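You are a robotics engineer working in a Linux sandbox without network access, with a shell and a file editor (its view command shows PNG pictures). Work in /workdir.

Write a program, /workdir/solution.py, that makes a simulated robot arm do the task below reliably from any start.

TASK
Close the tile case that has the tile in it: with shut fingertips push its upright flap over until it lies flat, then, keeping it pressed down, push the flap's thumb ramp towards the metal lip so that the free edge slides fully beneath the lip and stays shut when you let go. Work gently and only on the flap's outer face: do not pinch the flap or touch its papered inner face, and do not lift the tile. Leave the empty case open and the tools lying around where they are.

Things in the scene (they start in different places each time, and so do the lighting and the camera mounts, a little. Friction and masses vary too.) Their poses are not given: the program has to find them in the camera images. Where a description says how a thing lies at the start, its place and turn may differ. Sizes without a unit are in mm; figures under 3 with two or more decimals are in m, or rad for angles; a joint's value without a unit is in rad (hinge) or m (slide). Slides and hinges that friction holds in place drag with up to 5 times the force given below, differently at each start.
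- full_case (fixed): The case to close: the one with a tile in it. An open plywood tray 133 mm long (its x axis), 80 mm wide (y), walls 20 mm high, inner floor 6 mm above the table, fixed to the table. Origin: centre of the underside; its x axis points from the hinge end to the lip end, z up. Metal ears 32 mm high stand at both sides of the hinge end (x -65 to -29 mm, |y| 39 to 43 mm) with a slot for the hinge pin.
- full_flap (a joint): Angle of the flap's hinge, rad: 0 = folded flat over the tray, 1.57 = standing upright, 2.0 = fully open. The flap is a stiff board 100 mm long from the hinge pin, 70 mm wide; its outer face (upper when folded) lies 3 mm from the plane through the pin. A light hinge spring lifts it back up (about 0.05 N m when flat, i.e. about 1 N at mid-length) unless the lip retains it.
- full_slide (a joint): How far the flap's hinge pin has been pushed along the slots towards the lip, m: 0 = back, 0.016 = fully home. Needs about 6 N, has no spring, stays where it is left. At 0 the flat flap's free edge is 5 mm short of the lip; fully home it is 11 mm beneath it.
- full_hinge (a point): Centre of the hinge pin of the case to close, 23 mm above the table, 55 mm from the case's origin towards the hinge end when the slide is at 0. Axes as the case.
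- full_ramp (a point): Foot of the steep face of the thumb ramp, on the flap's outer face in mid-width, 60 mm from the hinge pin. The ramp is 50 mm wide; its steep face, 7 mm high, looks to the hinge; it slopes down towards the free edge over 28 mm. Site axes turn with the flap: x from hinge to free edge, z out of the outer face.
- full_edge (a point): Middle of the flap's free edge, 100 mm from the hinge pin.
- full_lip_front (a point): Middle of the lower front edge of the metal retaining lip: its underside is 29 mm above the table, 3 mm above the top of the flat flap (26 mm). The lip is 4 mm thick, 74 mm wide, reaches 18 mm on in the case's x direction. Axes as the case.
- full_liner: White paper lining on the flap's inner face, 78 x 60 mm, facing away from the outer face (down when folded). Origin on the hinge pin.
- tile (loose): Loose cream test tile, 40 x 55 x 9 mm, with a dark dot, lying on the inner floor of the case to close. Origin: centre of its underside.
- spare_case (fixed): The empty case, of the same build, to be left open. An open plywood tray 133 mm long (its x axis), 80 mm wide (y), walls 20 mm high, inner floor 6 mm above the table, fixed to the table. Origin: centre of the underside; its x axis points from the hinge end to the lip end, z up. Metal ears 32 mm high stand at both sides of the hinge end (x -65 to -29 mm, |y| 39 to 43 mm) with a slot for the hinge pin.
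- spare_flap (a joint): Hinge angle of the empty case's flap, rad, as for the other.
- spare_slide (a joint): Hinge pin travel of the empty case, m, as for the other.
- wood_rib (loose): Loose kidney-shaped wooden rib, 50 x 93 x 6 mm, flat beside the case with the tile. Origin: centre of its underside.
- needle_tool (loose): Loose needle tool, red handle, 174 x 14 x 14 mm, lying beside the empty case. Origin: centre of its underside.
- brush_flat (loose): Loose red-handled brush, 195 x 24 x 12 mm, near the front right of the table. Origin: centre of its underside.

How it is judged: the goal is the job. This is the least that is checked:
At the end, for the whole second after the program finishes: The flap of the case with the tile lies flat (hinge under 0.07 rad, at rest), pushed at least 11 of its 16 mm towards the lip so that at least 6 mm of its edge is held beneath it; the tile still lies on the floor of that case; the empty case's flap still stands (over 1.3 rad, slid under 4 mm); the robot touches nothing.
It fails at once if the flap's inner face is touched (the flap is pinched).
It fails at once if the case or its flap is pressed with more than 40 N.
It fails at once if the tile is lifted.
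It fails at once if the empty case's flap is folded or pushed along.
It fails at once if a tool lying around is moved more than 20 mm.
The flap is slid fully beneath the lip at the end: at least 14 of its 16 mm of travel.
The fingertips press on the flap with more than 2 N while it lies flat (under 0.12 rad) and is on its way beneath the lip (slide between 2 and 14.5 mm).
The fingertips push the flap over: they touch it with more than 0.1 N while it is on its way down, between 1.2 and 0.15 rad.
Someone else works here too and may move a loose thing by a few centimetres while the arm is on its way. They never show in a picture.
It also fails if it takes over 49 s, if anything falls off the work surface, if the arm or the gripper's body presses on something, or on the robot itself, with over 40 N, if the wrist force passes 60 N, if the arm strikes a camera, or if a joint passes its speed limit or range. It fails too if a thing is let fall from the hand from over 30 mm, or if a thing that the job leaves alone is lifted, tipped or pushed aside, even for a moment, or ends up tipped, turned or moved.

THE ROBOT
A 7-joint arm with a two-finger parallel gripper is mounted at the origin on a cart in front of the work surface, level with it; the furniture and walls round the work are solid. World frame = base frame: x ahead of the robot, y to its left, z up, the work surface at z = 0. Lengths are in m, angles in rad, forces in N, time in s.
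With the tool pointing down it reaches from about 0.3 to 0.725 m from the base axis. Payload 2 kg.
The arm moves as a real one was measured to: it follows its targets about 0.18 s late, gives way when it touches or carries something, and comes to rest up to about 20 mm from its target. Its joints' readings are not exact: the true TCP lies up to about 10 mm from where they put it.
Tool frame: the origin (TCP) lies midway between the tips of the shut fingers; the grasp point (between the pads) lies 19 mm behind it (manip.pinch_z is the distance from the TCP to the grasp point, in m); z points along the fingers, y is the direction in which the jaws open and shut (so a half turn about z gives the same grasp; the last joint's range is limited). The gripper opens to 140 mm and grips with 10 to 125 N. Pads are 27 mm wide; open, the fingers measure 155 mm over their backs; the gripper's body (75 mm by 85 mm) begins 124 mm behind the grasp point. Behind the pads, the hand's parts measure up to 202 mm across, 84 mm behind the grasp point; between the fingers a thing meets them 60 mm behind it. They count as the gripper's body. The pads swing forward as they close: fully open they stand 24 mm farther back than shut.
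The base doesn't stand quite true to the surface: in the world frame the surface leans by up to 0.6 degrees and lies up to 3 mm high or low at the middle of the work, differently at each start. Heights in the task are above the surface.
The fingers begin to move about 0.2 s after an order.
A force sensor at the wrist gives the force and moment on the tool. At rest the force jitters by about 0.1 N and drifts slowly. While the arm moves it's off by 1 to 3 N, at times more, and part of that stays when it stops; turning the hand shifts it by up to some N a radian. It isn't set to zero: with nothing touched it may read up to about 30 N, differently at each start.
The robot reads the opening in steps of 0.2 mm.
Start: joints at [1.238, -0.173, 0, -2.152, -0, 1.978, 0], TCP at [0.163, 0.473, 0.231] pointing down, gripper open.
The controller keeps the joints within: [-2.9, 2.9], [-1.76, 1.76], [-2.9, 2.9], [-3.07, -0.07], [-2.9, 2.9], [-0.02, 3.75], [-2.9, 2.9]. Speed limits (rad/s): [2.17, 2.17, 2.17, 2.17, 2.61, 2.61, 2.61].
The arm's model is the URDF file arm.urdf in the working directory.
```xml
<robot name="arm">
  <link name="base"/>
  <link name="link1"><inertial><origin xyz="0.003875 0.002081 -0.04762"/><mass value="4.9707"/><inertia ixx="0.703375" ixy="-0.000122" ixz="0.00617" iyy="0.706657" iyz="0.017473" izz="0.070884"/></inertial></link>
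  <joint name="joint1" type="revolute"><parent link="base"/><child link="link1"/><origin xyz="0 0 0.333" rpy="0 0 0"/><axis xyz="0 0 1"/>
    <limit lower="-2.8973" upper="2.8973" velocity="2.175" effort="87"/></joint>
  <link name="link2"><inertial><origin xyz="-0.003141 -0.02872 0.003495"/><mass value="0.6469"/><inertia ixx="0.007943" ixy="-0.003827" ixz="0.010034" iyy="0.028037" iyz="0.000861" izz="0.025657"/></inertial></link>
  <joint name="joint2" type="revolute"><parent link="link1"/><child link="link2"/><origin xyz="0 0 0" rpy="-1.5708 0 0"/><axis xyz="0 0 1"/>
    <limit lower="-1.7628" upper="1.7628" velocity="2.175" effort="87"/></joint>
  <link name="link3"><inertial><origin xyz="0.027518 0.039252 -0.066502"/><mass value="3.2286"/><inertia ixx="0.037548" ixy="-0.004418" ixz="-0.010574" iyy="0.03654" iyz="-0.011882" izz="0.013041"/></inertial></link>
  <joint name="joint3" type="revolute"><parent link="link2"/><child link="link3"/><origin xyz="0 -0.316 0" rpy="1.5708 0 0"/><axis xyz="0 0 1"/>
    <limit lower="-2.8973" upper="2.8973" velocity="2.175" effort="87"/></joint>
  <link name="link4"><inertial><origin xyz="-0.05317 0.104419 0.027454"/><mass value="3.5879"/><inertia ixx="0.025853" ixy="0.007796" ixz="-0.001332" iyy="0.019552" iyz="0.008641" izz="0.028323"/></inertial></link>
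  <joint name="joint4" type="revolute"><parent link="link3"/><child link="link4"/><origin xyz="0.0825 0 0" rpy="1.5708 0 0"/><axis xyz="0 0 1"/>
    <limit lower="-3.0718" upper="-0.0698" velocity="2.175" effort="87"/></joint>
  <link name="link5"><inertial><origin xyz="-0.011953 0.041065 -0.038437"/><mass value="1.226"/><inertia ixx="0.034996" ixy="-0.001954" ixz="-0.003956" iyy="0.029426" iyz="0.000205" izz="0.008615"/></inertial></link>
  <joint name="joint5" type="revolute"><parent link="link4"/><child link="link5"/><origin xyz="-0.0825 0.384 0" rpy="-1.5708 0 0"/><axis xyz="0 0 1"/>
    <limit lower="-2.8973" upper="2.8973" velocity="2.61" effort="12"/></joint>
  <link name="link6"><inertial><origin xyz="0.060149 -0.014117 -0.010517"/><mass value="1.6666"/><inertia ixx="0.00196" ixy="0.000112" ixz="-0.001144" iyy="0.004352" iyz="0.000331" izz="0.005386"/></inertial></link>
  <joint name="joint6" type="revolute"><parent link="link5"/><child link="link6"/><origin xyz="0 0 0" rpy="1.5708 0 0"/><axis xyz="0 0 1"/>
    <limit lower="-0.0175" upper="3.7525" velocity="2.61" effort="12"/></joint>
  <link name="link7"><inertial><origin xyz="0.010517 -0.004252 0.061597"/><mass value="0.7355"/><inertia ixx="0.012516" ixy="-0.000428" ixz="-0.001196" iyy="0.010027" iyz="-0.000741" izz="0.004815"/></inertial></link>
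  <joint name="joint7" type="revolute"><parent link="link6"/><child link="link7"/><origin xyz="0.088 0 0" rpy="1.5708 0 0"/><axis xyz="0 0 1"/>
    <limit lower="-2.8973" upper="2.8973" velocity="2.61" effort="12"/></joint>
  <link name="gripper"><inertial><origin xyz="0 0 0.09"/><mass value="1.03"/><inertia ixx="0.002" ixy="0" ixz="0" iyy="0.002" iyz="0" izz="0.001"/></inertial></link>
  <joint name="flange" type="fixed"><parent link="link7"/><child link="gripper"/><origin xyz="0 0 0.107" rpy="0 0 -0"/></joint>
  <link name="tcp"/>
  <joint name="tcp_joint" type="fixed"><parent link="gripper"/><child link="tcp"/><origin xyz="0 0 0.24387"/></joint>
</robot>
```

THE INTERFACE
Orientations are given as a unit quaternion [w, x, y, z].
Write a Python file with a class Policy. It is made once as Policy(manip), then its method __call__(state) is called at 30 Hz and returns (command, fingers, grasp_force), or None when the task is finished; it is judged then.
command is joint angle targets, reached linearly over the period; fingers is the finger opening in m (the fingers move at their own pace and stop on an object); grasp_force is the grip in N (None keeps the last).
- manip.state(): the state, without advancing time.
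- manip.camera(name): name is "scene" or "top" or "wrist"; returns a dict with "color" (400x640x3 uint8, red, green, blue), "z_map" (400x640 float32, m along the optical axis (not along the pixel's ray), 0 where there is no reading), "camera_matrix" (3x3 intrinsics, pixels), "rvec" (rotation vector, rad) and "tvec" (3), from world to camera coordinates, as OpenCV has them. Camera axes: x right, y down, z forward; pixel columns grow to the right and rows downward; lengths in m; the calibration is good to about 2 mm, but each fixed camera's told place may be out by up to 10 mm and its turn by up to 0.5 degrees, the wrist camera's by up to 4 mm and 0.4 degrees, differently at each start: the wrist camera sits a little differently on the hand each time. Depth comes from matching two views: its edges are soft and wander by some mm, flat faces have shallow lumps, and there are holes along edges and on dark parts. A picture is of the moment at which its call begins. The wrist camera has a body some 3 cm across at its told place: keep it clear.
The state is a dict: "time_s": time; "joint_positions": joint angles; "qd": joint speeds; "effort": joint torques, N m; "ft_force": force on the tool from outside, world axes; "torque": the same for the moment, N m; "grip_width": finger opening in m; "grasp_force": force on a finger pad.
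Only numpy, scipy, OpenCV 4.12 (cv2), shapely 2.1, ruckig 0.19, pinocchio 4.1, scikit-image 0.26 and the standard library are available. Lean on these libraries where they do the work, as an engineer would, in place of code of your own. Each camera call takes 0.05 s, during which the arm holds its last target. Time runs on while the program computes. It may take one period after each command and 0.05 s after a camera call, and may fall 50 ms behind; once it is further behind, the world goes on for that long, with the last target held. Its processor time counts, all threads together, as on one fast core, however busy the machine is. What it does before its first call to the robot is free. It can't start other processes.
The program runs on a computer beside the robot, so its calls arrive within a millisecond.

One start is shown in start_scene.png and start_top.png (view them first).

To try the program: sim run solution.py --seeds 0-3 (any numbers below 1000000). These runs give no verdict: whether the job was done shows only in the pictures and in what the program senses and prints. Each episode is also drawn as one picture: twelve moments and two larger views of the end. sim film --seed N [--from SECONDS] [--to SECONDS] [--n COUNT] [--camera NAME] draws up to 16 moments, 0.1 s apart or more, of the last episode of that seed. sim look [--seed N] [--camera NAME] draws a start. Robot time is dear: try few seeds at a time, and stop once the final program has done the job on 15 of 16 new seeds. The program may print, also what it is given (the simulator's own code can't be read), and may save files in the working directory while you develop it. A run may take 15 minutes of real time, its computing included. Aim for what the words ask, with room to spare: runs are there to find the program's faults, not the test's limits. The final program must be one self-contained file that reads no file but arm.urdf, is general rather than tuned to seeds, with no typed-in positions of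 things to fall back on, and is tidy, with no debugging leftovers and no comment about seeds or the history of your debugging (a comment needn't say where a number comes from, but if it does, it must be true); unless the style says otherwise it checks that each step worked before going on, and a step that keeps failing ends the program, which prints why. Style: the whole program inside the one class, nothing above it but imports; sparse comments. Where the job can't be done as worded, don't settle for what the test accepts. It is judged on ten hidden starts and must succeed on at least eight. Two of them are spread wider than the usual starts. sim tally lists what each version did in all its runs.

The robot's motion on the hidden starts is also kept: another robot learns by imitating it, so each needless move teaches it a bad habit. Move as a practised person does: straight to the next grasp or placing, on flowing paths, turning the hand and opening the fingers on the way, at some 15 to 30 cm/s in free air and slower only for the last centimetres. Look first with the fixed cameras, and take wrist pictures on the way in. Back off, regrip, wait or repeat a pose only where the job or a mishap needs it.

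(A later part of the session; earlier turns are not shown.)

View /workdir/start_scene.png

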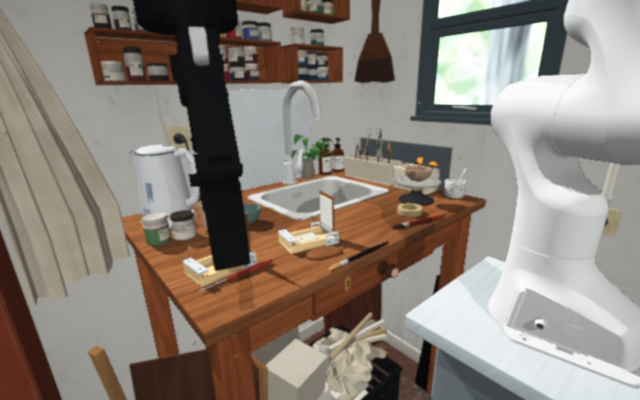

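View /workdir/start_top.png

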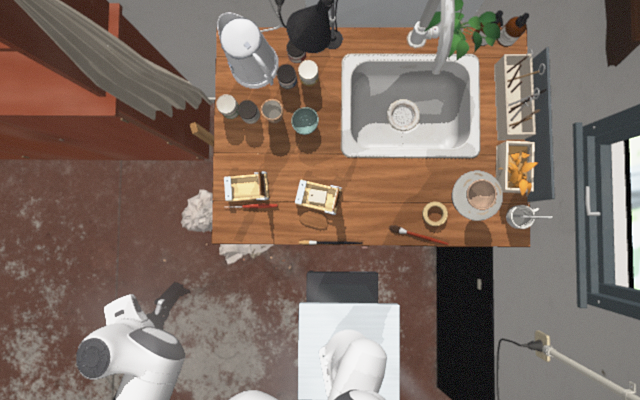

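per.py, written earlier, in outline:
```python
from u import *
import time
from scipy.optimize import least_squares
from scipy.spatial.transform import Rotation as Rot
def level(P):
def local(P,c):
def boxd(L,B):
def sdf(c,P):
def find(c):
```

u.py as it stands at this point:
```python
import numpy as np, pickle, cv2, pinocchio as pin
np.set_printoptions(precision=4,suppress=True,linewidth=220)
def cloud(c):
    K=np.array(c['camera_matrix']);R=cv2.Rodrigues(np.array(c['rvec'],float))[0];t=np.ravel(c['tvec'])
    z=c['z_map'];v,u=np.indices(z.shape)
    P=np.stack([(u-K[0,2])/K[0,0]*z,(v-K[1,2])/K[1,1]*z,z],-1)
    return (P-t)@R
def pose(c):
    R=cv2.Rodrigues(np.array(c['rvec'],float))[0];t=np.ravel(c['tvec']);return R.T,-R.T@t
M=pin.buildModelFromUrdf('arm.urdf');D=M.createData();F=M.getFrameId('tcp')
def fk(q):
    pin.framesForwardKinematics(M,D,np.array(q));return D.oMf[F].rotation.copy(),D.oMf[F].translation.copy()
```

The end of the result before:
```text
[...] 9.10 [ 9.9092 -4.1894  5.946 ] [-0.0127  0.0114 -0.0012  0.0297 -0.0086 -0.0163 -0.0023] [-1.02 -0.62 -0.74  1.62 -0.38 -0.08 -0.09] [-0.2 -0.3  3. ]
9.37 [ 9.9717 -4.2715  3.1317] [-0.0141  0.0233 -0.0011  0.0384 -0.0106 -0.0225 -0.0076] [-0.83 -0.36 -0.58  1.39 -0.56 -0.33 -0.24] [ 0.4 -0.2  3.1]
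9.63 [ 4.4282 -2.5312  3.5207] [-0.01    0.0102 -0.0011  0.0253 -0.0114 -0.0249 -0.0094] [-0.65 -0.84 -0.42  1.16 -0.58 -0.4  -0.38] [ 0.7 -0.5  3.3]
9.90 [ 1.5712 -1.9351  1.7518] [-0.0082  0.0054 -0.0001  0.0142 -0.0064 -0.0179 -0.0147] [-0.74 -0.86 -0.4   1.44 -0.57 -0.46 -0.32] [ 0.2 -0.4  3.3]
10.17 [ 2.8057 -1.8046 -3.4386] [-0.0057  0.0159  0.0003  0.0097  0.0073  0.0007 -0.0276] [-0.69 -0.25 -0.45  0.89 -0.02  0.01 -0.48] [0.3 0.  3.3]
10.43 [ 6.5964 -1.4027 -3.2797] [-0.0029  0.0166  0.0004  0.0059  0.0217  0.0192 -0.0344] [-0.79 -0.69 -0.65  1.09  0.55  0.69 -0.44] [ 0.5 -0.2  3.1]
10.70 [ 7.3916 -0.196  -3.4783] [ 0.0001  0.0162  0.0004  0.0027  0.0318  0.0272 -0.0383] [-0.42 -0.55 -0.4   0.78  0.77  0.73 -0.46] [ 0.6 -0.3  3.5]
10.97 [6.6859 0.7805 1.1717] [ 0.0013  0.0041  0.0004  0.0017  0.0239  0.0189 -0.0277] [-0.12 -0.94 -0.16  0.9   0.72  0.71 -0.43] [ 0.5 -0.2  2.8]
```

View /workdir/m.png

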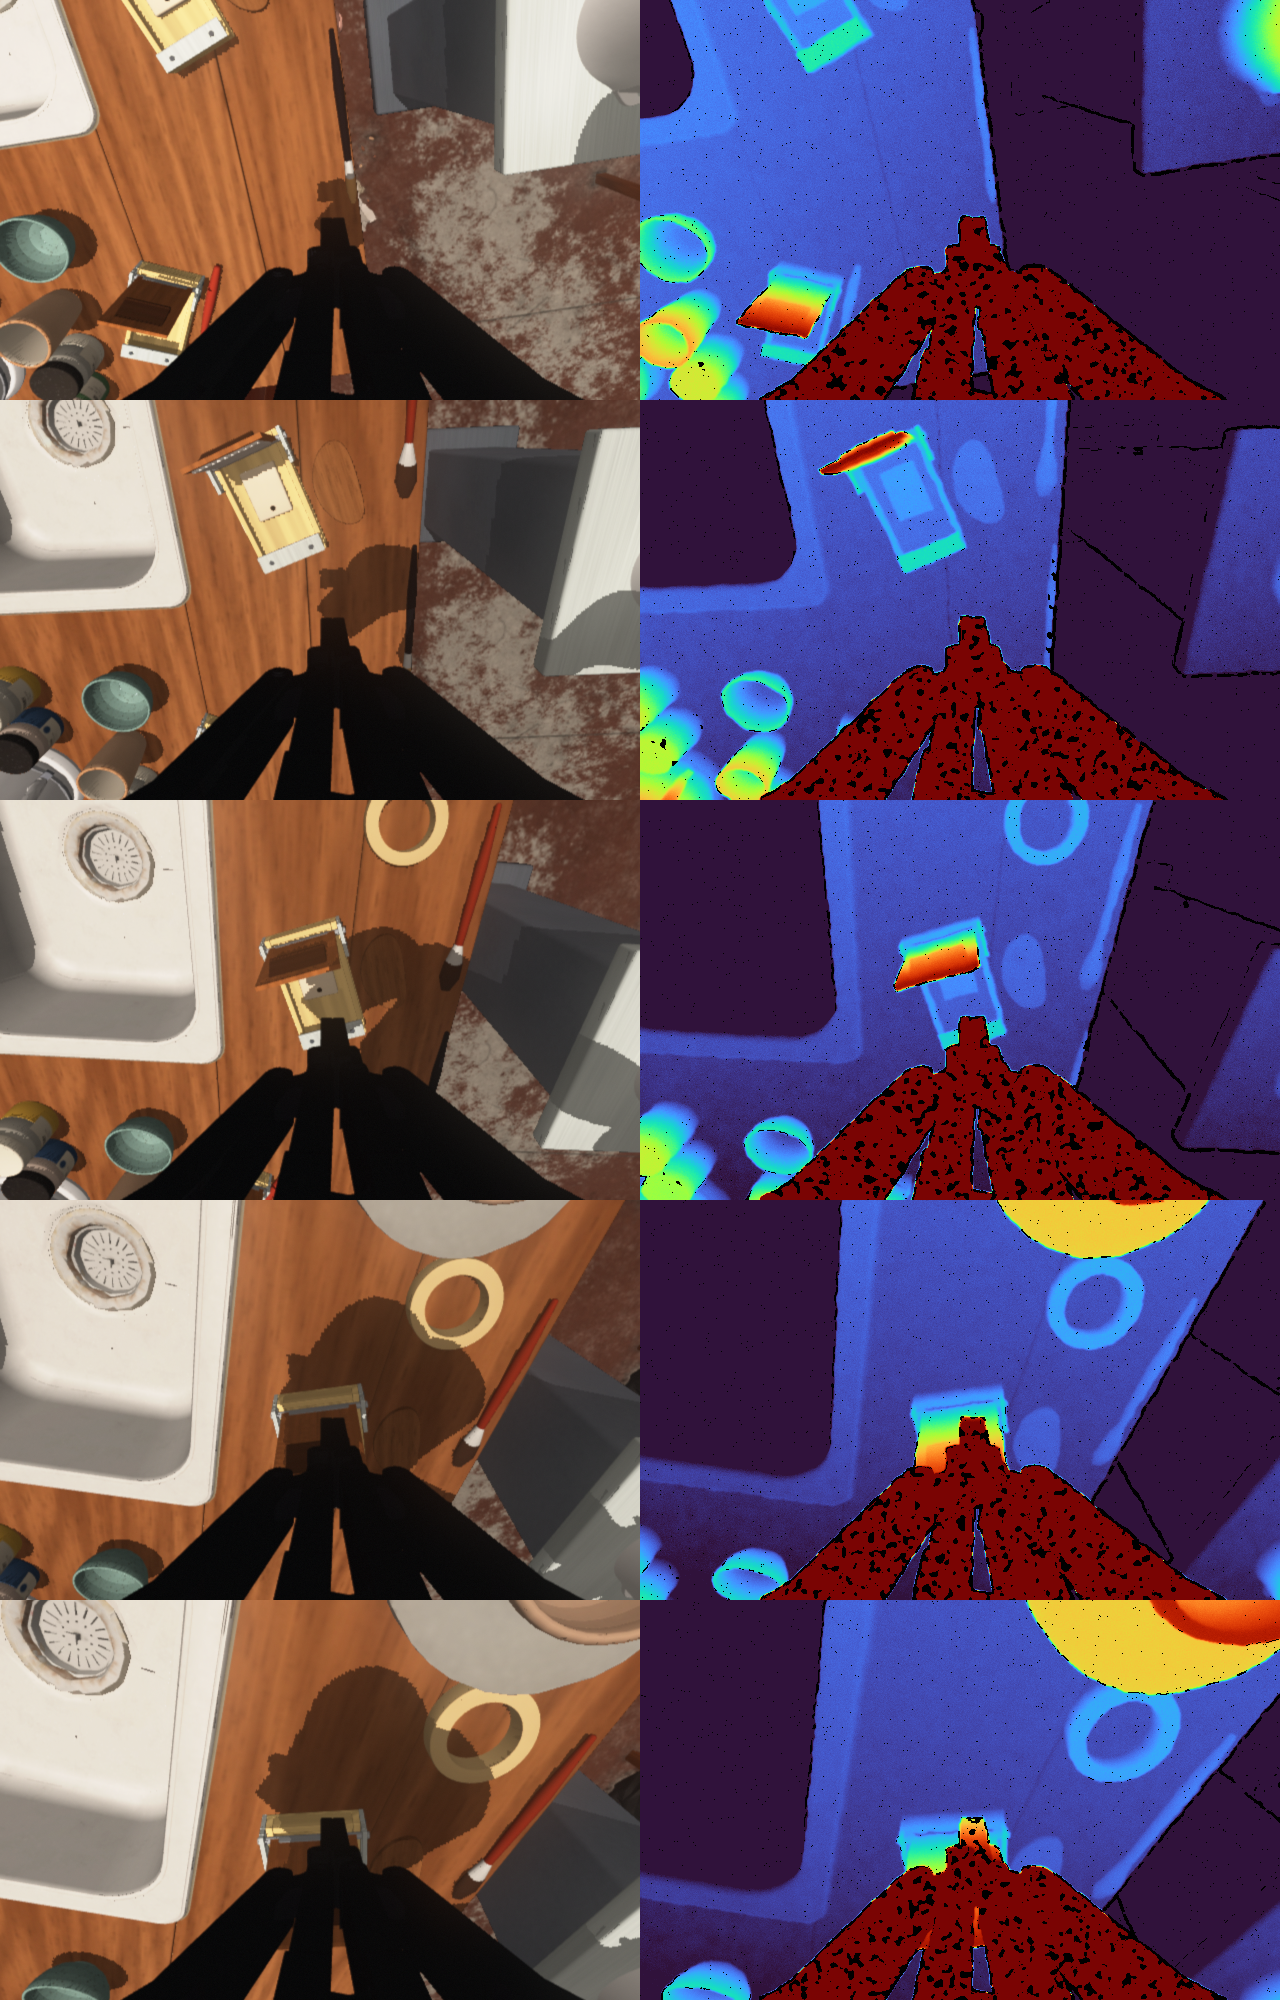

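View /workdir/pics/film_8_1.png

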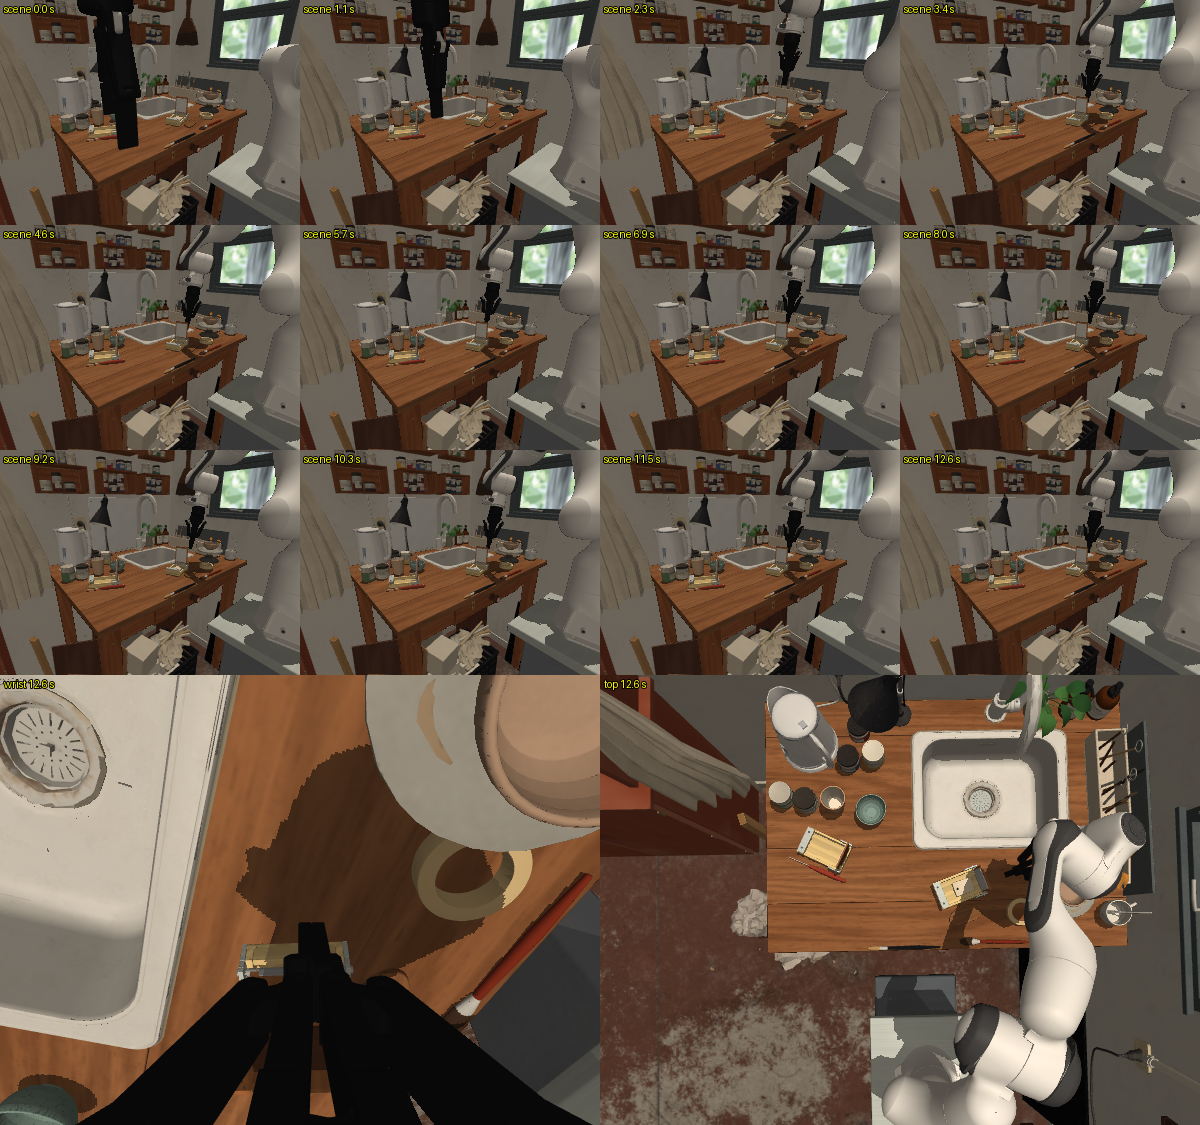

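```bash
cd /workdir; cat > id.py <<'E'
from per import *
for delay in (0,1,2):
  A=[];b=[]
  for f in ('a5055','a5634'):
    log,pics,c=pickle.load(open(f'd/{f}.pkl','rb'))
    for i in range(5,len(log)):
        s=log[i][0];q=s['joint_positions'];e=log[i-1-delay][1]-q;v=s['qd']
        if s['time_s']-log[i-4][0]['time_s']>.14: continue
        J=pin.computeFrameJacobian(M,D,q,M.getFrameId('gripper'),pin.LOCAL_WORLD_ALIGNED)
        T=J[:3].T@J[:3];Rr=J[3:].T@J[3:]
        A.append(np.c_[np.diag(e),T@e,Rr@e,-np.diag(v),-T@v,-Rr@v]);b.append(s['effort']-pin.computeGeneralizedGravity(M,D,q))
  A=np.vstack(A);b=np.concatenate(b);x=np.linalg.lstsq(A,b,rcond=None)[0];print(delay,x,(A@x-b).reshape(-1,7).std(0))
for f in ('a5055','a5634'):
    log,pics,c=pickle.load(open(f'd/{f}.pkl','rb'));print(c)
    for st,im in pics:
        P=cloud(im)[::2,::2][im['z_map'][::2,::2]>0];R,p=fk(st['joint_positions']);Rc,pc=pose(im)
        T=(P-p)@R;hand=(T[:,2]<.01)&(abs(T[:,0])<.04)
        tip=T[hand&(T[:,2]>-.04)]
        P=P[~hand];near=np.linalg.norm(P[:,:2]-c[:2],axis=1)<.17
        pl=level(P[near]);P[:,2]-=P[:,:2]@pl[:2]+pl[2]
        L=local(P,c);m=(abs(L[:,0]+.01)<.095)&(abs(L[:,1])<.055)&(L[:,2]>.018)
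        r=least_squares(sdf,c,args=(P[m],),loss='soft_l1',f_scale=.001,x_scale=[1,1,15,15],max_nfev=25)
        print(r.x,m.sum(),f'{np.median(abs(r.fun)):.4f}',pl,f'{pl@[*c[:2],1]:.4f}',R.T@(pc-p),np.median(tip,0),np.percentile(tip[:,2],97))
    im=pics[1][1];P=cloud(im)
    R,p=fk(pics[-1][0]['joint_positions'])
E
OMP_NUM_THREADS=1 python3 id.py
```

```text
0 [ 27.4742  26.6331  44.6532  20.2683  34.9885  24.6739  11.5305 325.0314  11.5706   4.6637   7.1171   8.829    4.67     5.6038   3.7497   1.9028  48.8148   1.6569] [0.3515 0.3079 0.2506 0.3198 0.1088 0.1111 0.0811]
1 [ 35.3324  27.6949  49.2157  25.1796  36.08    25.5768  12.0376 361.5658  12.7287   4.9383   6.816    6.7873   5.6592   4.5411   3.1388   1.5395  42.6363   1.7027] [0.2111 0.1522 0.1634 0.1831 0.0664 0.0762 0.0567]
2 [ 38.8471  28.0559  51.8933  27.7017  36.3342  26.0664  11.9176 384.0366  13.8461   4.128    6.1845   4.4222   5.5947   3.2393   2.3902   1.0709  32.4526   1.6267] [0.1784 0.0944 0.1493 0.0909 0.0473 0.059  0.0449]
[ 0.5055 -0.0861  1.877   1.626 ]
[ 0.5243 -0.1081  1.9104  1.626 ] 519 0.0007 [ 0.0203 -0.0213 -0.0049] 0.0072 [-0.0801  0.0087 -0.2248] [-0.0132  0.0029 -0.0224] 0.0037684880610312165
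[ 0.5209 -0.1112  1.9403  1.5767] 1012 0.0008 [ 0.0126 -0.0234 -0.0057] 0.0027 [-0.0801  0.0087 -0.2248] [-0.0131  0.0018 -0.0239] 0.0014362030698893504
[ 0.5191 -0.1118  1.9291  1.5748] 1228 0.0009 [ 0.0074 -0.022  -0.0063] -0.0007 [-0.0801  0.0087 -0.2248] [-0.0131  0.0026 -0.0238] -0.00034694618650237506
[ 0.5164 -0.1093  1.9354  1.6698] 1025 0.0011 [ 0.0048 -0.0188 -0.0061] -0.0021 [-0.0801  0.0087 -0.2248] [-0.0131  0.0037 -0.0198] 0.005180562172881485
[ 0.517  -0.1137  1.9453  1.5732] 734 0.0007 [ 0.0051 -0.0201 -0.0068] -0.0025 [-0.0801  0.0087 -0.2248] [-0.013   0.002  -0.0246] -0.00038085554306071325
[0.5634 0.2673 1.2041 1.549 ]
[0.5705 0.2658 1.1807 1.5588] 1038 0.0009 [ 0.0313  0.0015 -0.0037] 0.0144 [-0.0801  0.0087 -0.2248] [-0.0127 -0.0017 -0.0227] -0.0013866538198952275
[0.5706 0.2637 1.1829 1.6087] 1200 0.0009 [ 0.0298 -0.0039 -0.0043] 0.0115 [-0.0801  0.0087 -0.2248] [-0.0127 -0.0016 -0.024 ] -0.0005807348502193122
[0.568  0.2617 1.1932 1.5987] 1262 0.0011 [ 0.0269 -0.0084 -0.0038] 0.0092 [-0.0801  0.0087 -0.2248] [-0.0127 -0.0012 -0.0236] 0.005317994345864072
[0.5632 0.257  1.1973 1.5778] 638 0.0007 [ 0.0237 -0.0102 -0.003 ] 0.0077 [-0.0801  0.0087 -0.2248] [-0.0128 -0.0005 -0.0223] 0.0067751204142415524
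[0.5584 0.2571 1.2169 1.5374] 516 0.0013 [ 0.0224 -0.0114 -0.0025] 0.0071 [-0.0801  0.0087 -0.2248] [-0.0128 -0.0018 -0.0226] 0.005201198581406645
```

```bash
cd /workdir; cat > sec.py <<'E'
from per import *
def draw(L):
    im=np.full((420,1500,3),255,'u1')
    for x in range(-100,90,10): cv2.line(im,(400+x*4,0),(400+x*4,420),(220,220,220) if x%50 else (150,150,150))
    for z in range(0,110,10): cv2.line(im,(0,400-z*4),(760,400-z*4),(220,220,220))
    for x in range(-100,90,10): cv2.line(im,(1150+x*4,0),(1150+x*4,420),(220,220,220) if x%50 else (150,150,150))
    for y in range(-50,60,10): cv2.line(im,(770,210-y*4),(1500,210-y*4),(220,220,220))
    for p in L[(abs(L[:,0])<.09)&(abs(L[:,1])<.05)]*4000:
        if abs(p[1])<90 and 0<400-p[2]<420: im[int(400-p[2]),int(400+p[0])]=(0,0,0)
        if p[2]>55: cv2.circle(im,(int(1150+p[0]),int(210-p[1])),1,(0,0,255) if p[2]>150 else (0,160,0) if p[2]>112 else (255,0,0) if p[2]>92 else (0,0,0),-1)
    return im
if __name__=='__main__':
  rows=[]
  for f,ks in (('a5055',(1,2,3)),('a5634',(1,3))):
    log,pics,c=pickle.load(open(f'd/{f}.pkl','rb'))
    for k in ks:
        st,im=pics[k]
        P=cloud(im)[im['z_map']>0];R,p=fk(st['joint_positions'])
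        T=(P-p)@R;hand=(T[:,2]<.01)&(abs(T[:,0])<.04)
        P=P[~hand];near=np.linalg.norm(P[:,:2]-c[:2],axis=1)<.17
        pl=level(P[near]);n=np.r_[-pl[:2],1];Rl=Rot.align_vectors([n],[[0,0,1]])[0].as_matrix();o=np.r_[c[:2],pl@[*c[:2],1]]
        P=(P-o)@Rl+[*c[:2],0]
        L=local(P,c);m=(abs(L[:,0]+.01)<.095)&(abs(L[:,1])<.055)&(L[:,2]>.018)
        r=least_squares(sdf,c,args=(P[m],),loss='soft_l1',f_scale=.001,x_scale=[1,1,15,15],max_nfev=25);print(r.x)
        rows.append(draw(local(P,r.x)))
  cv2.imwrite('m.png',np.vstack(rows))
E
python3 sec.py
```

View /workdir/m.png

```text
[ 0.5214 -0.1118  1.9368  1.602 ]
[ 0.5193 -0.1124  1.9311  1.597 ]
[ 0.5166 -0.1096  1.9332  1.6868]
[0.5709 0.2627 1.1872 1.5521]
[0.5652 0.2614 1.2052 1.593 ]
```

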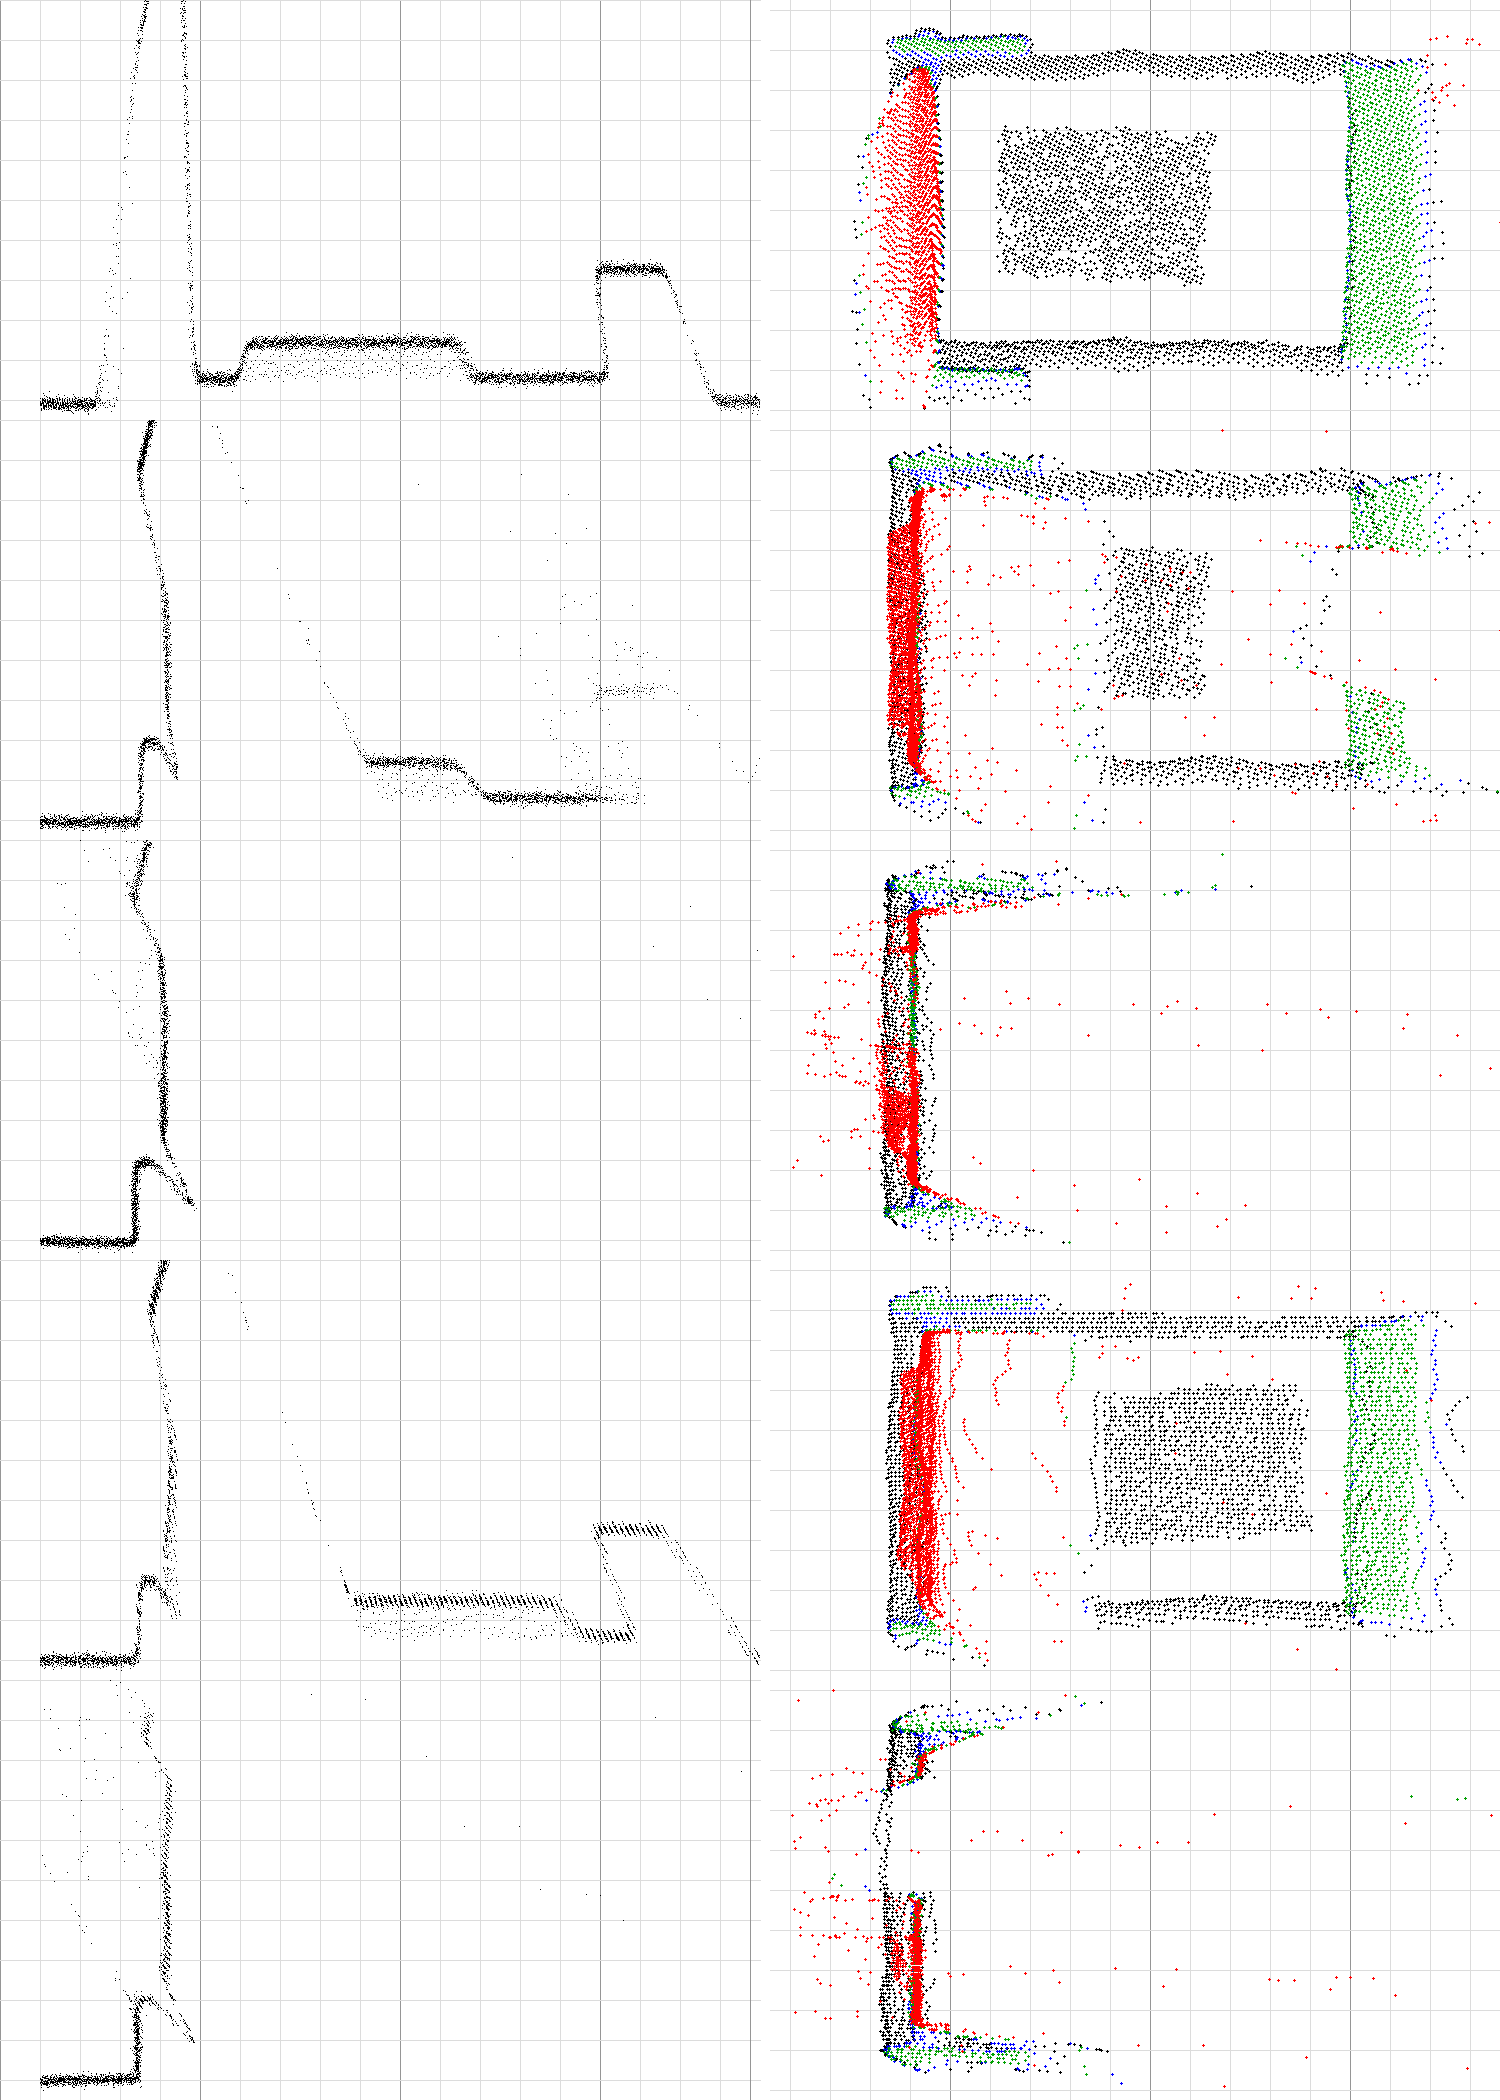

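```bash
cd /workdir; cat > solution.py <<'E'
from collections import deque

import cv2
import numpy as np
import pinocchio as pin
from scipy.interpolate import BSpline
from scipy.optimize import least_squares


class Policy:
    """Folds the flap of the case holding the tile and slides it beneath the lip.

    Motion is planned in the case's frame, for the front edge of the shut fingertips.
    """

    class Failed(Exception):
        pass

    DT = 1 / 30

    # The case. Boxes are centre and half size, mirrored in y.
    HINGE = np.array([-0.055, 0.0, 0.023])
    FACE, FLAP, RAMP, TRAVEL, LIP_X = 0.003, 0.100, 0.060, 0.016, 0.059
    TRAY_BOXES = np.array([[1.5, 0, 3, 66.5, 40, 3], [1.5, 37.5, 10, 66.5, 2.5, 10],
                           [-62.5, 0, 10, 2.5, 40, 10], [65.5, 0, 14, 2.5, 37, 14],
                           [59, 0, 31, 9, 37, 2], [-47, 41, 16, 18, 2, 16]]) / 1000
    FLAP_BOXES = np.array([[50, 0, 0.5, 50, 35, 2.5], [64.5, 0, 6, 4.5, 25, 3],
                           [74, 0, 4.5, 5, 25, 2]]) / 1000
    TILE_LEVEL = 0.0105

    # The hand, and where and how hard it pushes.
    PAD = 0.0135
    GRIP = 60.0
    TOUCH_RADIUS = 0.048
    PRESS_TILT = -0.03
    PRESS, MAX_PUSH, BUMP = 4.0, 35.0, 18.0

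    # The arm's impedance and friction, estimated from recorded motion.
    K_JOINT = np.diag([40.0, 30, 50, 25, 35, 25, 10])
    D_JOINT = np.diag([4.0, 6, 5, 5, 3, 2, 1])
    K_FLANGE = np.diag([400.0] * 3 + [15.0] * 3)
    D_FLANGE = np.diag([37.0] * 3 + [2.0] * 3)
    FRICTION = np.array([0.5, 0.8, 0.5, 0.7, 0.6, 0.6, 0.35])
    DELAY_TICKS = 3

    def __init__(self, manip):
        self.manip = manip
        self.model = pin.buildModelFromUrdf("arm.urdf")
        self.data = self.model.createData()
        self.tcp_id = self.model.getFrameId("tcp")
        self.flange_id = self.model.getFrameId("gripper")
        self.q_min = self.model.lowerPositionLimit + 0.03
        self.q_max = self.model.upperPositionLimit - 0.03
        self.tip_offset = pin.SE3(np.eye(3), np.array([self.PAD, 0.0, 0.0]))
        self.forces = deque(maxlen=2)
        self.trim = np.zeros(7)
        self.steps = self.job()

    def __call__(self, state):
        self.state = state
        self.forces.append(np.array(state["ft_force"]))
        try:
            return next(self.steps), 0.0, self.GRIP
        except StopIteration:
            print("The case is closed.")
        except self.Failed as reason:
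            print(f"Stopped: {reason}.")
        return None

    # ---- the job ----

    def job(self):
        self.q_ref = np.array(self.state["joint_positions"])
        self.past = deque([self.q_ref] * self.DELAY_TICKS, maxlen=self.DELAY_TICKS)
        self.find_case()
        self.frame = self.easing = self.case
        self.ref = self.frame.actInv(self.tip_pose(self.q_ref))
        for _ in range(3):
            trouble = None
            try:
                yield from self.fold() if self.angle > 0.2 else self.land()
                yield from self.push_home()
            except self.Failed as reason:
                trouble = str(reason)
            yield from self.lift()
            trouble = self.inspect(trouble)
            if trouble is None:
                return
            print(f"Not closed: {trouble}.")
            if self.angle > 0.2 and self.slide > 0.005:
                raise self.Failed("the open flap has slid too far forward to clear the lip")
            if self.state["time_s"] > 33:
                break
        raise self.Failed(trouble)

    def fold(self):
        """Swing in behind the flap and push it over, in one stroke."""
        angle, radius = self.angle, self.TOUCH_RADIUS
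        start, turn = self.ref.translation.copy(), self.ref.rotation.copy()
        over = self.on_flap(angle, self.FLAP) + [-0.015, 0, 0.07]
        lead_in = over + (start - over) * min(0.5, 0.12 / np.linalg.norm(start - over))
        lead_in[2] = max(lead_in[2], over[2])
        arc = [self.on_flap(a, radius) for a in np.linspace(angle - 0.1, 0.15, 8)]
        points, along = self.curve([start, lead_in, over, self.on_flap(angle, 0.1, 0.05),
                                    self.on_flap(angle, radius + 0.003, 0.03), *arc,
                                    self.on_flap(0, radius, -0.015)])
        above, touch, low = (along[np.linalg.norm(points - p, axis=1).argmin()]
                             for p in (over, arc[0], self.on_flap(0.45, radius)))
        speed = np.interp(along, [above - 0.05, touch - 0.02, low - 0.01, low + 0.012],
                          [0.30, 0.09, 0.08, 0.025])
        tilt = np.clip(angle - np.pi / 2 + 0.25, 0.15, 0.5)
        swing = pin.log3(self.hand(tilt) @ turn.T)

        def rotation(s):
            if s < touch - 0.02:
                return pin.exp3(self.ease(s / (above + 0.04)) * swing) @ turn
            return self.hand(tilt + (self.PRESS_TILT - tilt) * self.ease((s - touch) / (low - touch)))

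        looks = [s for s in (above + 0.06, above - 0.03, above - 0.14) if s > 0]
        sightings = 0
        self.tare()
        for s, point in self.timed(points, along, speed):
            if looks and s > looks[-1]:
                looks.pop()
                sightings += self.refine()
                if not looks and not sightings:
                    raise self.Failed("the wrist camera cannot make out the case")
            if s < low:
                self.check_bump()
                if s > low - 0.01:
                    self.tare()
            elif self.pressing():
                return
            yield self.servo(pin.SE3(rotation(s), point))
        yield from self.await_press()

    def land(self):
        """Come down behind the ramp of a flap that already lies flat."""
        spot = self.on_flap(0, self.TOUCH_RADIUS)
        points, along = self.curve([self.ref.translation, spot + [0, 0, 0.05],
                                    spot + [0, 0, 0.02], spot - [0, 0, 0.015]])
        speed = np.interp(points[:, 2] - spot[2], [0.01, 0.05], [0.025, 0.2])
        for _, point in self.timed(points, along, speed):
            if point[2] > spot[2] + 0.018:
                self.tare()
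            elif self.pressing():
                return
            yield self.servo(pin.SE3(self.ref.rotation, point))
        yield from self.await_press()

    def await_press(self):
        for _ in range(15):
            yield self.servo(self.ref)
            if self.pressing():
                return
        raise self.Failed("the flap was not felt to lie flat")

    def pressing(self):
        self.check_bump()
        flat = self.tip()[2] < self.on_flap(0, 0)[2] + 0.008
        return flat and self.force()[2] > 3.0 and self.tip_velocity()[2] > -0.008

    def push_home(self):
        """Keep the flap pressed down and push its ramp until the hinge pin meets its stop."""
        home = self.HINGE[0] + self.RAMP + self.TRAVEL
        point, rotation = self.ref.translation.copy(), self.ref.rotation.copy()
        offset = point[0] - self.tip()[0]
        lead, down, drag = self.tip()[0], 0.0, 0.0
        recent = deque(maxlen=7)
        trouble = "the flap did not reach its stop"
        for _ in range(int(9 / self.DT)):
            x, force = self.tip()[0], self.force()
            push = -force[0]
            recent.append((x, push))
            still = len(recent) == recent.maxlen and x - recent[0][0] < 0.0007
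            if not still:
                drag = np.median([f for _, f in recent])
            if still and x > home - 0.007 and push > min(drag + 5, self.MAX_PUSH - 1.5):
                trouble = None
                break
            if x > home + 0.012:
                trouble = "the fingertips slipped over the ramp"
                break
            lead += self.DT * np.interp(push, [12, 26, self.MAX_PUSH - 1.5, self.MAX_PUSH + 1],
                                        [0.04, 0.018, 0.012, -0.012])
            down += self.DT * 3.0 * (self.PRESS - force[2])
            point[0] = x + offset
            wrench = np.array([330 * (lead - x), 0, -down])
            yield self.servo(pin.SE3(rotation, point), wrench)
        for share in np.linspace(1, 0, 10)[1:]:
            yield self.servo(self.ref, self.ease(share) * wrench)
        if trouble:
            raise self.Failed(trouble)

    def lift(self):
        start = self.ref.translation.copy()
        top = np.array([start[0] - 0.005, start[1], max(start[2] + 0.03, 0.14)])
        points, along = self.curve([start, start + [-0.004, 0, 0.01], top - [0, 0, 0.01], top])
        for _, point in self.timed(points, along, np.full(len(along), 0.22)):
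            yield self.servo(pin.SE3(self.ref.rotation, point))
        for _ in range(3):
            yield self.servo(self.ref)

    def inspect(self, trouble):
        """Look at the released flap; returns what is wrong, or None."""
        points, case = self.wrist_points()
        standing = points[(points[:, 2] > 0.06) & (abs(points[:, 0] + 0.03) < 0.07) & (abs(points[:, 1]) < 0.03)]
        guess = [1.6, 0.0] if len(standing) > 150 else [0.0, 0.012]
        fit = self.fit(points, case, *guess, free_slide=True)
        if fit is None:
            raise self.Failed(trouble or "the wrist camera cannot confirm that the case is closed")
        self.case, self.angle, self.slide = fit
        if self.angle > 0.07:
            return trouble or "the flap sprang back up"
        if self.slide < (0.015 if trouble else 0.013):
            return trouble or "the flap is not fully beneath the lip"
        return None

    # ---- seeing ----

    def find_case(self):
        for _ in range(3):
            cases = sorted(self.cases_from_above(), key=lambda c: -c[0])
            levels = [c[0] for c in cases]
            if cases and (levels[0] > self.TILE_LEVEL or len(cases) > 1 and levels[0] > levels[1] + 0.003):
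                _, self.case, self.angle, self.slide = cases[0]
                return
        raise self.Failed("no open case with a tile in it was seen")

    def cases_from_above(self):
        """Yields floor level, pose, flap angle and slide of each lip that has a flap opposite it."""
        cloud, valid = self.cloud(self.manip.camera("top"))
        valid &= (cloud[..., 0] > 0.25) & (np.hypot(cloud[..., 0], cloud[..., 1]) < 0.85)
        table = self.surface(cloud[valid], pin.SE3.Identity())
        cloud = self.into(table, cloud)
        points, height = cloud[valid], cloud[..., 2]
        tall = cv2.dilate((valid & (height > 0.05)).astype(np.uint8), np.ones((3, 3))) > 0
        count, labels, stats, _ = cv2.connectedComponentsWithStats((valid & (height > 0.024) & ~tall).astype(np.uint8))
        for label in range(1, count):
            if not 40 < stats[label, cv2.CC_STAT_AREA] < 400:
                continue
            lip = cloud[labels == label][:, :2]
            spread, axes = np.linalg.eigh(np.cov(lip.T))
            width, length = np.sqrt(12 * np.abs(spread))
            if not (0.009 < width < 0.032 and 0.05 < length < 0.1):
                continue
            for ahead in (axes[:, 0], -axes[:, 0]):
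                guess = self.planar(*(lip.mean(0) - self.LIP_X * ahead), np.arctan2(ahead[1], ahead[0]))
                near = self.into(guess, points[np.abs(points[:, :2] - guess.translation[:2]).max(1) < 0.14])
                x, y, z = near.T
                flap = near[(abs(x + 0.07) < 0.05) & (abs(y) < 0.045) & (z > 0.06) & (z < 0.135)] - self.HINGE
                if len(flap) < 10:
                    continue
                fit = self.fit(near, table * guess, np.median(np.arctan2(flap[:, 2], flap[:, 0])), 0.0)
                if fit is None:
                    continue
                x, y, z = self.into(table.actInv(fit[0]), points).T
                floor = z[(abs(x - 0.003) < 0.037) & (abs(y) < 0.022) & (z < 0.025)]
                if len(floor) > 60:
                    yield np.percentile(floor, 75), *fit

    def refine(self):
        fit = self.fit(*self.wrist_points(), self.angle, self.slide)
        if fit is not None:
            self.case, self.angle, _ = fit
        return fit is not None

    def wrist_points(self):
        """Points around the case without the hand, and the levelled case frame they are given in."""
        tcp = self.tip_pose(self.manip.state()["joint_positions"]) * self.tip_offset.inverse()
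        cloud, valid = self.cloud(self.manip.camera("wrist"), step=2)
        points = cloud[valid]
        x, y, z = self.into(tcp, points).T
        # The pads' rear face shows how far the camera sits from its told place.
        pads = (abs(x + self.PAD) < 0.007) & (abs(y) < 0.01) & (z > -0.035) & (z < -0.008)
        shift = np.median(x[pads]) + self.PAD if pads.sum() > 15 else 0.0
        points = points[(z > 0.012) | (abs(x) > 0.035)] - shift * tcp.rotation[:, 0]
        points = points[np.linalg.norm(points[:, :2] - self.case.translation[:2], axis=1) < 0.17]
        case = self.surface(points, self.case)
        return self.into(case, points), case

    def fit(self, points, case, angle, slide, free_slide=False):
        """Fit the case's model to points given in the frame `case`; None if it does not match."""
        def gaps(v, cloud):
            local = self.into(self.planar(*v[:3]), cloud)
            local[:, 1] = abs(local[:, 1])
            hinge = self.HINGE + [v[4] if free_slide else slide, 0, 0]
            flap = (local - hinge) @ pin.rpy.rpyToMatrix(0, -v[3], 0)
            return np.minimum(self.box_distance(local, self.TRAY_BOXES), self.box_distance(flap, self.FLAP_BOXES))

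        v = np.array([0, 0, 0, angle, slide][:4 + free_slide], float)
        for margin, scale in ((0.025, 0.004), (0.008, 0.001)):
            x, y, z = self.into(self.planar(*v[:3]), points).T
            rear = min(-0.065, self.HINGE[0] + self.FLAP * np.cos(v[3]))
            cloud = points[(x > rear - margin) & (x < 0.068 + margin) & (abs(y) < 0.04 + margin)
                           & (z > 0.0175) & (z < 0.135)]
            if len(cloud) < 100:
                return None
            cloud = cloud[::1 + len(cloud) // 600]
            result = least_squares(gaps, v, args=(cloud,), loss="cauchy", f_scale=scale,
                                   x_scale=[0.01, 0.01, 0.15, 0.15, 0.01][:len(v)], max_nfev=12, ftol=1e-3)
            v = result.x
        if np.median(abs(result.fun)) > 0.003 or np.hypot(*v[:2]) > 0.05 or abs(v[2]) > 0.25:
            return None
        return case * self.planar(*v[:3]), v[3], v[4] if free_slide else slide

    def surface(self, points, frame):
        """`frame` set down on the work surface as the points show it."""
        local = self.into(frame, points)
        local = local[abs(local[:, 2]) < 0.035]
        if len(local) < 300:
            return frame
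        local = local[::1 + len(local) // 2000]
        basis = np.c_[local[:, :2], np.ones(len(local))]
        plane = np.array([0, 0, np.median(local[:, 2])])
        for tolerance in (0.012, 0.006, 0.004, 0.003):
            inside = abs(basis @ plane - local[:, 2]) < tolerance
            plane = np.linalg.lstsq(basis[inside], local[inside, 2], rcond=None)[0]
        return frame * pin.SE3(pin.exp3(np.array([plane[1], -plane[0], 0])), np.array([0, 0, plane[2]]))

    @staticmethod
    def cloud(picture, step=1):
        k, depth = np.asarray(picture["camera_matrix"]), picture["z_map"][::step, ::step]
        row, col = np.indices(depth.shape) * step
        rays = np.stack([(col - k[0, 2]) / k[0, 0], (row - k[1, 2]) / k[1, 1], np.ones(depth.shape)], -1)
        rotation = cv2.Rodrigues(np.asarray(picture["rvec"], float))[0]
        return (rays * depth[..., None] - np.ravel(picture["tvec"])) @ rotation, depth > 0

    @staticmethod
    def box_distance(points, boxes):
        d = abs(points.T[:, None, :] - boxes.T[:3, :, None]) - boxes.T[3:, :, None]
        return (np.sqrt((np.maximum(d, 0) ** 2).sum(0)) + np.minimum(d.max(0), 0)).min(0)

    # ---- geometry and paths ----

    @staticmethod
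    def into(frame, points):
        return (points - frame.translation) @ frame.rotation

    @staticmethod
    def planar(x, y, yaw):
        return pin.SE3(pin.rpy.rpyToMatrix(0, 0, yaw), np.array([x, y, 0.0]))

    @staticmethod
    def hand(tilt):
        """Hand pointing down, jaws across the case, leaning back over the hinge by `tilt`."""
        return pin.rpy.rpyToMatrix(np.pi, -tilt, 0)

    @staticmethod
    def ease(u):
        u = np.clip(u, 0, 1)
        return u * u * (3 - 2 * u)

    def on_flap(self, angle, radius, clearance=0.0):
        offset = pin.rpy.rpyToMatrix(0, -angle, 0) @ [radius, 0, self.FACE + clearance]
        return self.HINGE + [self.slide, 0, 0] + offset

    @staticmethod
    def curve(controls):
        knots = np.r_[[0] * 3, np.linspace(0, 1, len(controls) - 2), [1] * 3]
        points = BSpline(knots, np.array(controls), 3)(np.linspace(0, 1, 600))
        return points, np.r_[0, np.cumsum(np.linalg.norm(np.diff(points, axis=0), axis=1))]

    def timed(self, points, along, speed, acceleration=0.6):
        """Yields distance and point on the curve, tick by tick."""
        bend = np.linalg.norm(np.gradient(np.gradient(points, along, axis=0), along, axis=0), axis=1)
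        square = np.minimum(speed ** 2, acceleration / (bend + 1e-6))
        square[[0, -1]] = 0
        gain = 2 * acceleration * along
        square = np.minimum(np.minimum.accumulate(square - gain) + gain,
                            np.minimum.accumulate((square + gain)[::-1])[::-1] - gain)
        speed = np.sqrt(np.maximum(square, 0))
        times = np.r_[0, np.cumsum(2 * np.diff(along) / (speed[1:] + speed[:-1]))]
        for t in np.arange(self.DT, times[-1] + self.DT, self.DT):
            yield np.interp(t, times, along), np.array([np.interp(t, times, c) for c in points.T])

    # ---- the arm ----

    def tip_pose(self, q):
        pin.framesForwardKinematics(self.model, self.data, np.asarray(q))
        return self.data.oMf[self.tcp_id] * self.tip_offset

    def jacobian(self, q, frame_id):
        return pin.computeFrameJacobian(self.model, self.data, np.asarray(q), frame_id, pin.LOCAL_WORLD_ALIGNED)

    def tip(self):
        return self.frame.actInv(self.tip_pose(self.state["joint_positions"])).translation.copy()

    def tip_velocity(self):
        jacobian = self.jacobian(self.state["joint_positions"], self.tcp_id)
        return self.frame.rotation.T @ jacobian[:3] @ self.state["qd"]

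    def tare(self):
        self.bias = np.mean(self.forces, axis=0)

    def force(self):
        return self.frame.rotation.T @ (np.mean(self.forces, axis=0) - self.bias)

    def check_bump(self):
        if np.linalg.norm(self.force()) > self.BUMP:
            raise self.Failed("the hand met something unexpected")

    def solve_ik(self, pose):
        q, goal = self.q_ref.copy(), pose * self.tip_offset.inverse()
        for _ in range(3):
            now = self.tip_pose(q) * self.tip_offset.inverse()
            error = np.r_[goal.translation - now.translation, pin.log3(goal.rotation @ now.rotation.T)]
            jacobian = self.jacobian(q, self.tcp_id)
            inverse = jacobian.T @ np.linalg.inv(jacobian @ jacobian.T + 1e-4 * np.eye(6))
            q = np.clip(q + inverse @ error, self.q_min, self.q_max)
        return q

    def servo(self, ref, push=None):
        """Joint targets that follow `ref`; with `push`, force governs the case's x and z."""
        self.easing = pin.SE3.Interpolate(self.easing, self.case, 0.2)
        self.frame = pin.SE3.Interpolate(self.frame, self.easing, 0.2)
        q = np.array(self.state["joint_positions"])
        step = self.solve_ik(self.frame * ref) - self.q_ref
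        self.q_ref = self.q_ref + step / max(1, abs(step).max() / (1.6 * self.DT))
        velocity = (self.q_ref - self.past[-1]) / self.DT
        error = self.past[0] - q
        self.past.append(self.q_ref)
        self.ref = ref

        flange, tcp = self.jacobian(q, self.flange_id), self.jacobian(q, self.tcp_id)
        stiffness = self.K_JOINT + flange.T @ self.K_FLANGE @ flange
        if push is None:
            damping = self.D_JOINT + flange.T @ self.D_FLANGE @ flange
            torque = damping @ velocity + self.FRICTION * np.tanh(velocity / 0.02)
        else:
            torque = tcp[:3].T @ self.frame.rotation @ push
            free = self.frame.rotation[:, [0, 2]]
            error = error - np.linalg.pinv(tcp)[:, :3] @ free @ free.T @ tcp[:3] @ error
        self.trim += self.DT * 2.5 * np.clip(stiffness @ error, -1.5, 1.5)
        self.trim = np.clip(self.trim, -6, 6)
        return np.clip(self.q_ref + np.linalg.solve(stiffness, torque + self.trim), self.q_min, self.q_max)
E
cat > tail.py <<'E'


import pickle, time
Base=Policy
class Policy(Base):
    def __init__(s,m):
        class Mn:
            def state(_): return m.state()
            def camera(_,n):
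                st=m.state();c=m.camera(n);s.pics.append((n,st,c));return c
        s.pics=[];s.log=[];s.fits=[];s.phase='';super().__init__(Mn())
    def fit(s,*a,**k):
        t=time.process_time();r=super().fit(*a,**k)
        s.fits.append((s.state['time_s'],None if r is None else np.r_[r[0].translation,pin.rpy.matrixToRpy(r[0].rotation),r[1],r[2]],time.process_time()-t));return r
    def servo(s,ref,push=None):
        c=super().servo(ref,push)
        T=s.frame.actInv(s.tip_pose(s.state['joint_positions']))
        s.log.append(dict(st=s.state,cmd=c,ref=ref.translation.copy(),tip=T.translation.copy(),rot=pin.log3(T.rotation@s.hand(0).T),F=s.force(),push=push,trim=s.trim.copy(),phase=s.steps.gi_yieldfrom.__name__ if s.steps.gi_yieldfrom else s.phase,case=s.case.homogeneous.copy()))
        return c
    def __call__(s,st):
        r=super().__call__(st)
        if r is None:
            name='%d'%(abs(s.pics[0][1]['ft_force'][0])*1e4)
            pickle.dump((s.log,s.pics,s.fits),open(f'/workdir/d/r{name}.pkl','wb'))
            np.set_printoptions(precision=4,suppress=True,linewidth=200)
            P=[l for l in s.log if l['push'] is not None]
            print('log',name,'t %.1f'%st['time_s'],'case',s.case.translation,'angle %.3f slide %.1f'%(s.angle,s.slide*1000))
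            if P: print('tip start',P[0]['tip']*1000,'xmax %.1f'%(max(l['tip'][0] for l in P)*1000),'Fmax %.1f'%max(np.linalg.norm(l['F']) for l in P),'Fz %.1f..%.1f'%(min(l['F'][2] for l in P[:-9]),max(l['F'][2] for l in P[:-9])),'dur %.1f'%(len(P)/30))
        return r
E
cat > show.py <<'E'
from u import *
import sys
log,pics,fits=pickle.load(open(f'd/r{sys.argv[1]}.pkl','rb'));k=int(sys.argv[2]) if len(sys.argv)>2 else 3;t0=float(sys.argv[3]) if len(sys.argv)>3 else 0
for f in fits: print(f)
f=lambda v,n=1:' '.join(f'{x:7.{n}f}' for x in v)
for l in log[::k]:
    if l['st']['time_s']>=t0: print(f"{l['st']['time_s']:5.2f} ref",f(l['ref']*1e3),' tip',f(l['tip']*1e3),' rot',f(l['rot'],3),' F',f(l['F']),'' if l['push'] is None else ' W'+f(l['push'][[0,2]])+' tau'+f(l['st']['effort'][4:6]))
E
cat solution.py tail.py > dev.py; sim run dev.py --seeds 0
```

```text
seed 0: ran (10.3 s, 0.18 s of it while the program computed)
  peaks (forces smoothed over 0.04 s; joint_speed as a share of its limit): {'wrist_N': 24.24, 'joint_speed': 0.34}
  printed:
    The case is closed.
    log 48794 t 8.9 case [0.5681 0.2622 0.0093] angle 0.033 slide 15.7
    tip start [-5.3277 -3.5432 22.9954] xmax 29.8 Fmax 23.4 Fz 0.2..8.1 dur 3.1
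seed 0 drawn, picture: /workdir/pics/film_9_0.png
1 run
```

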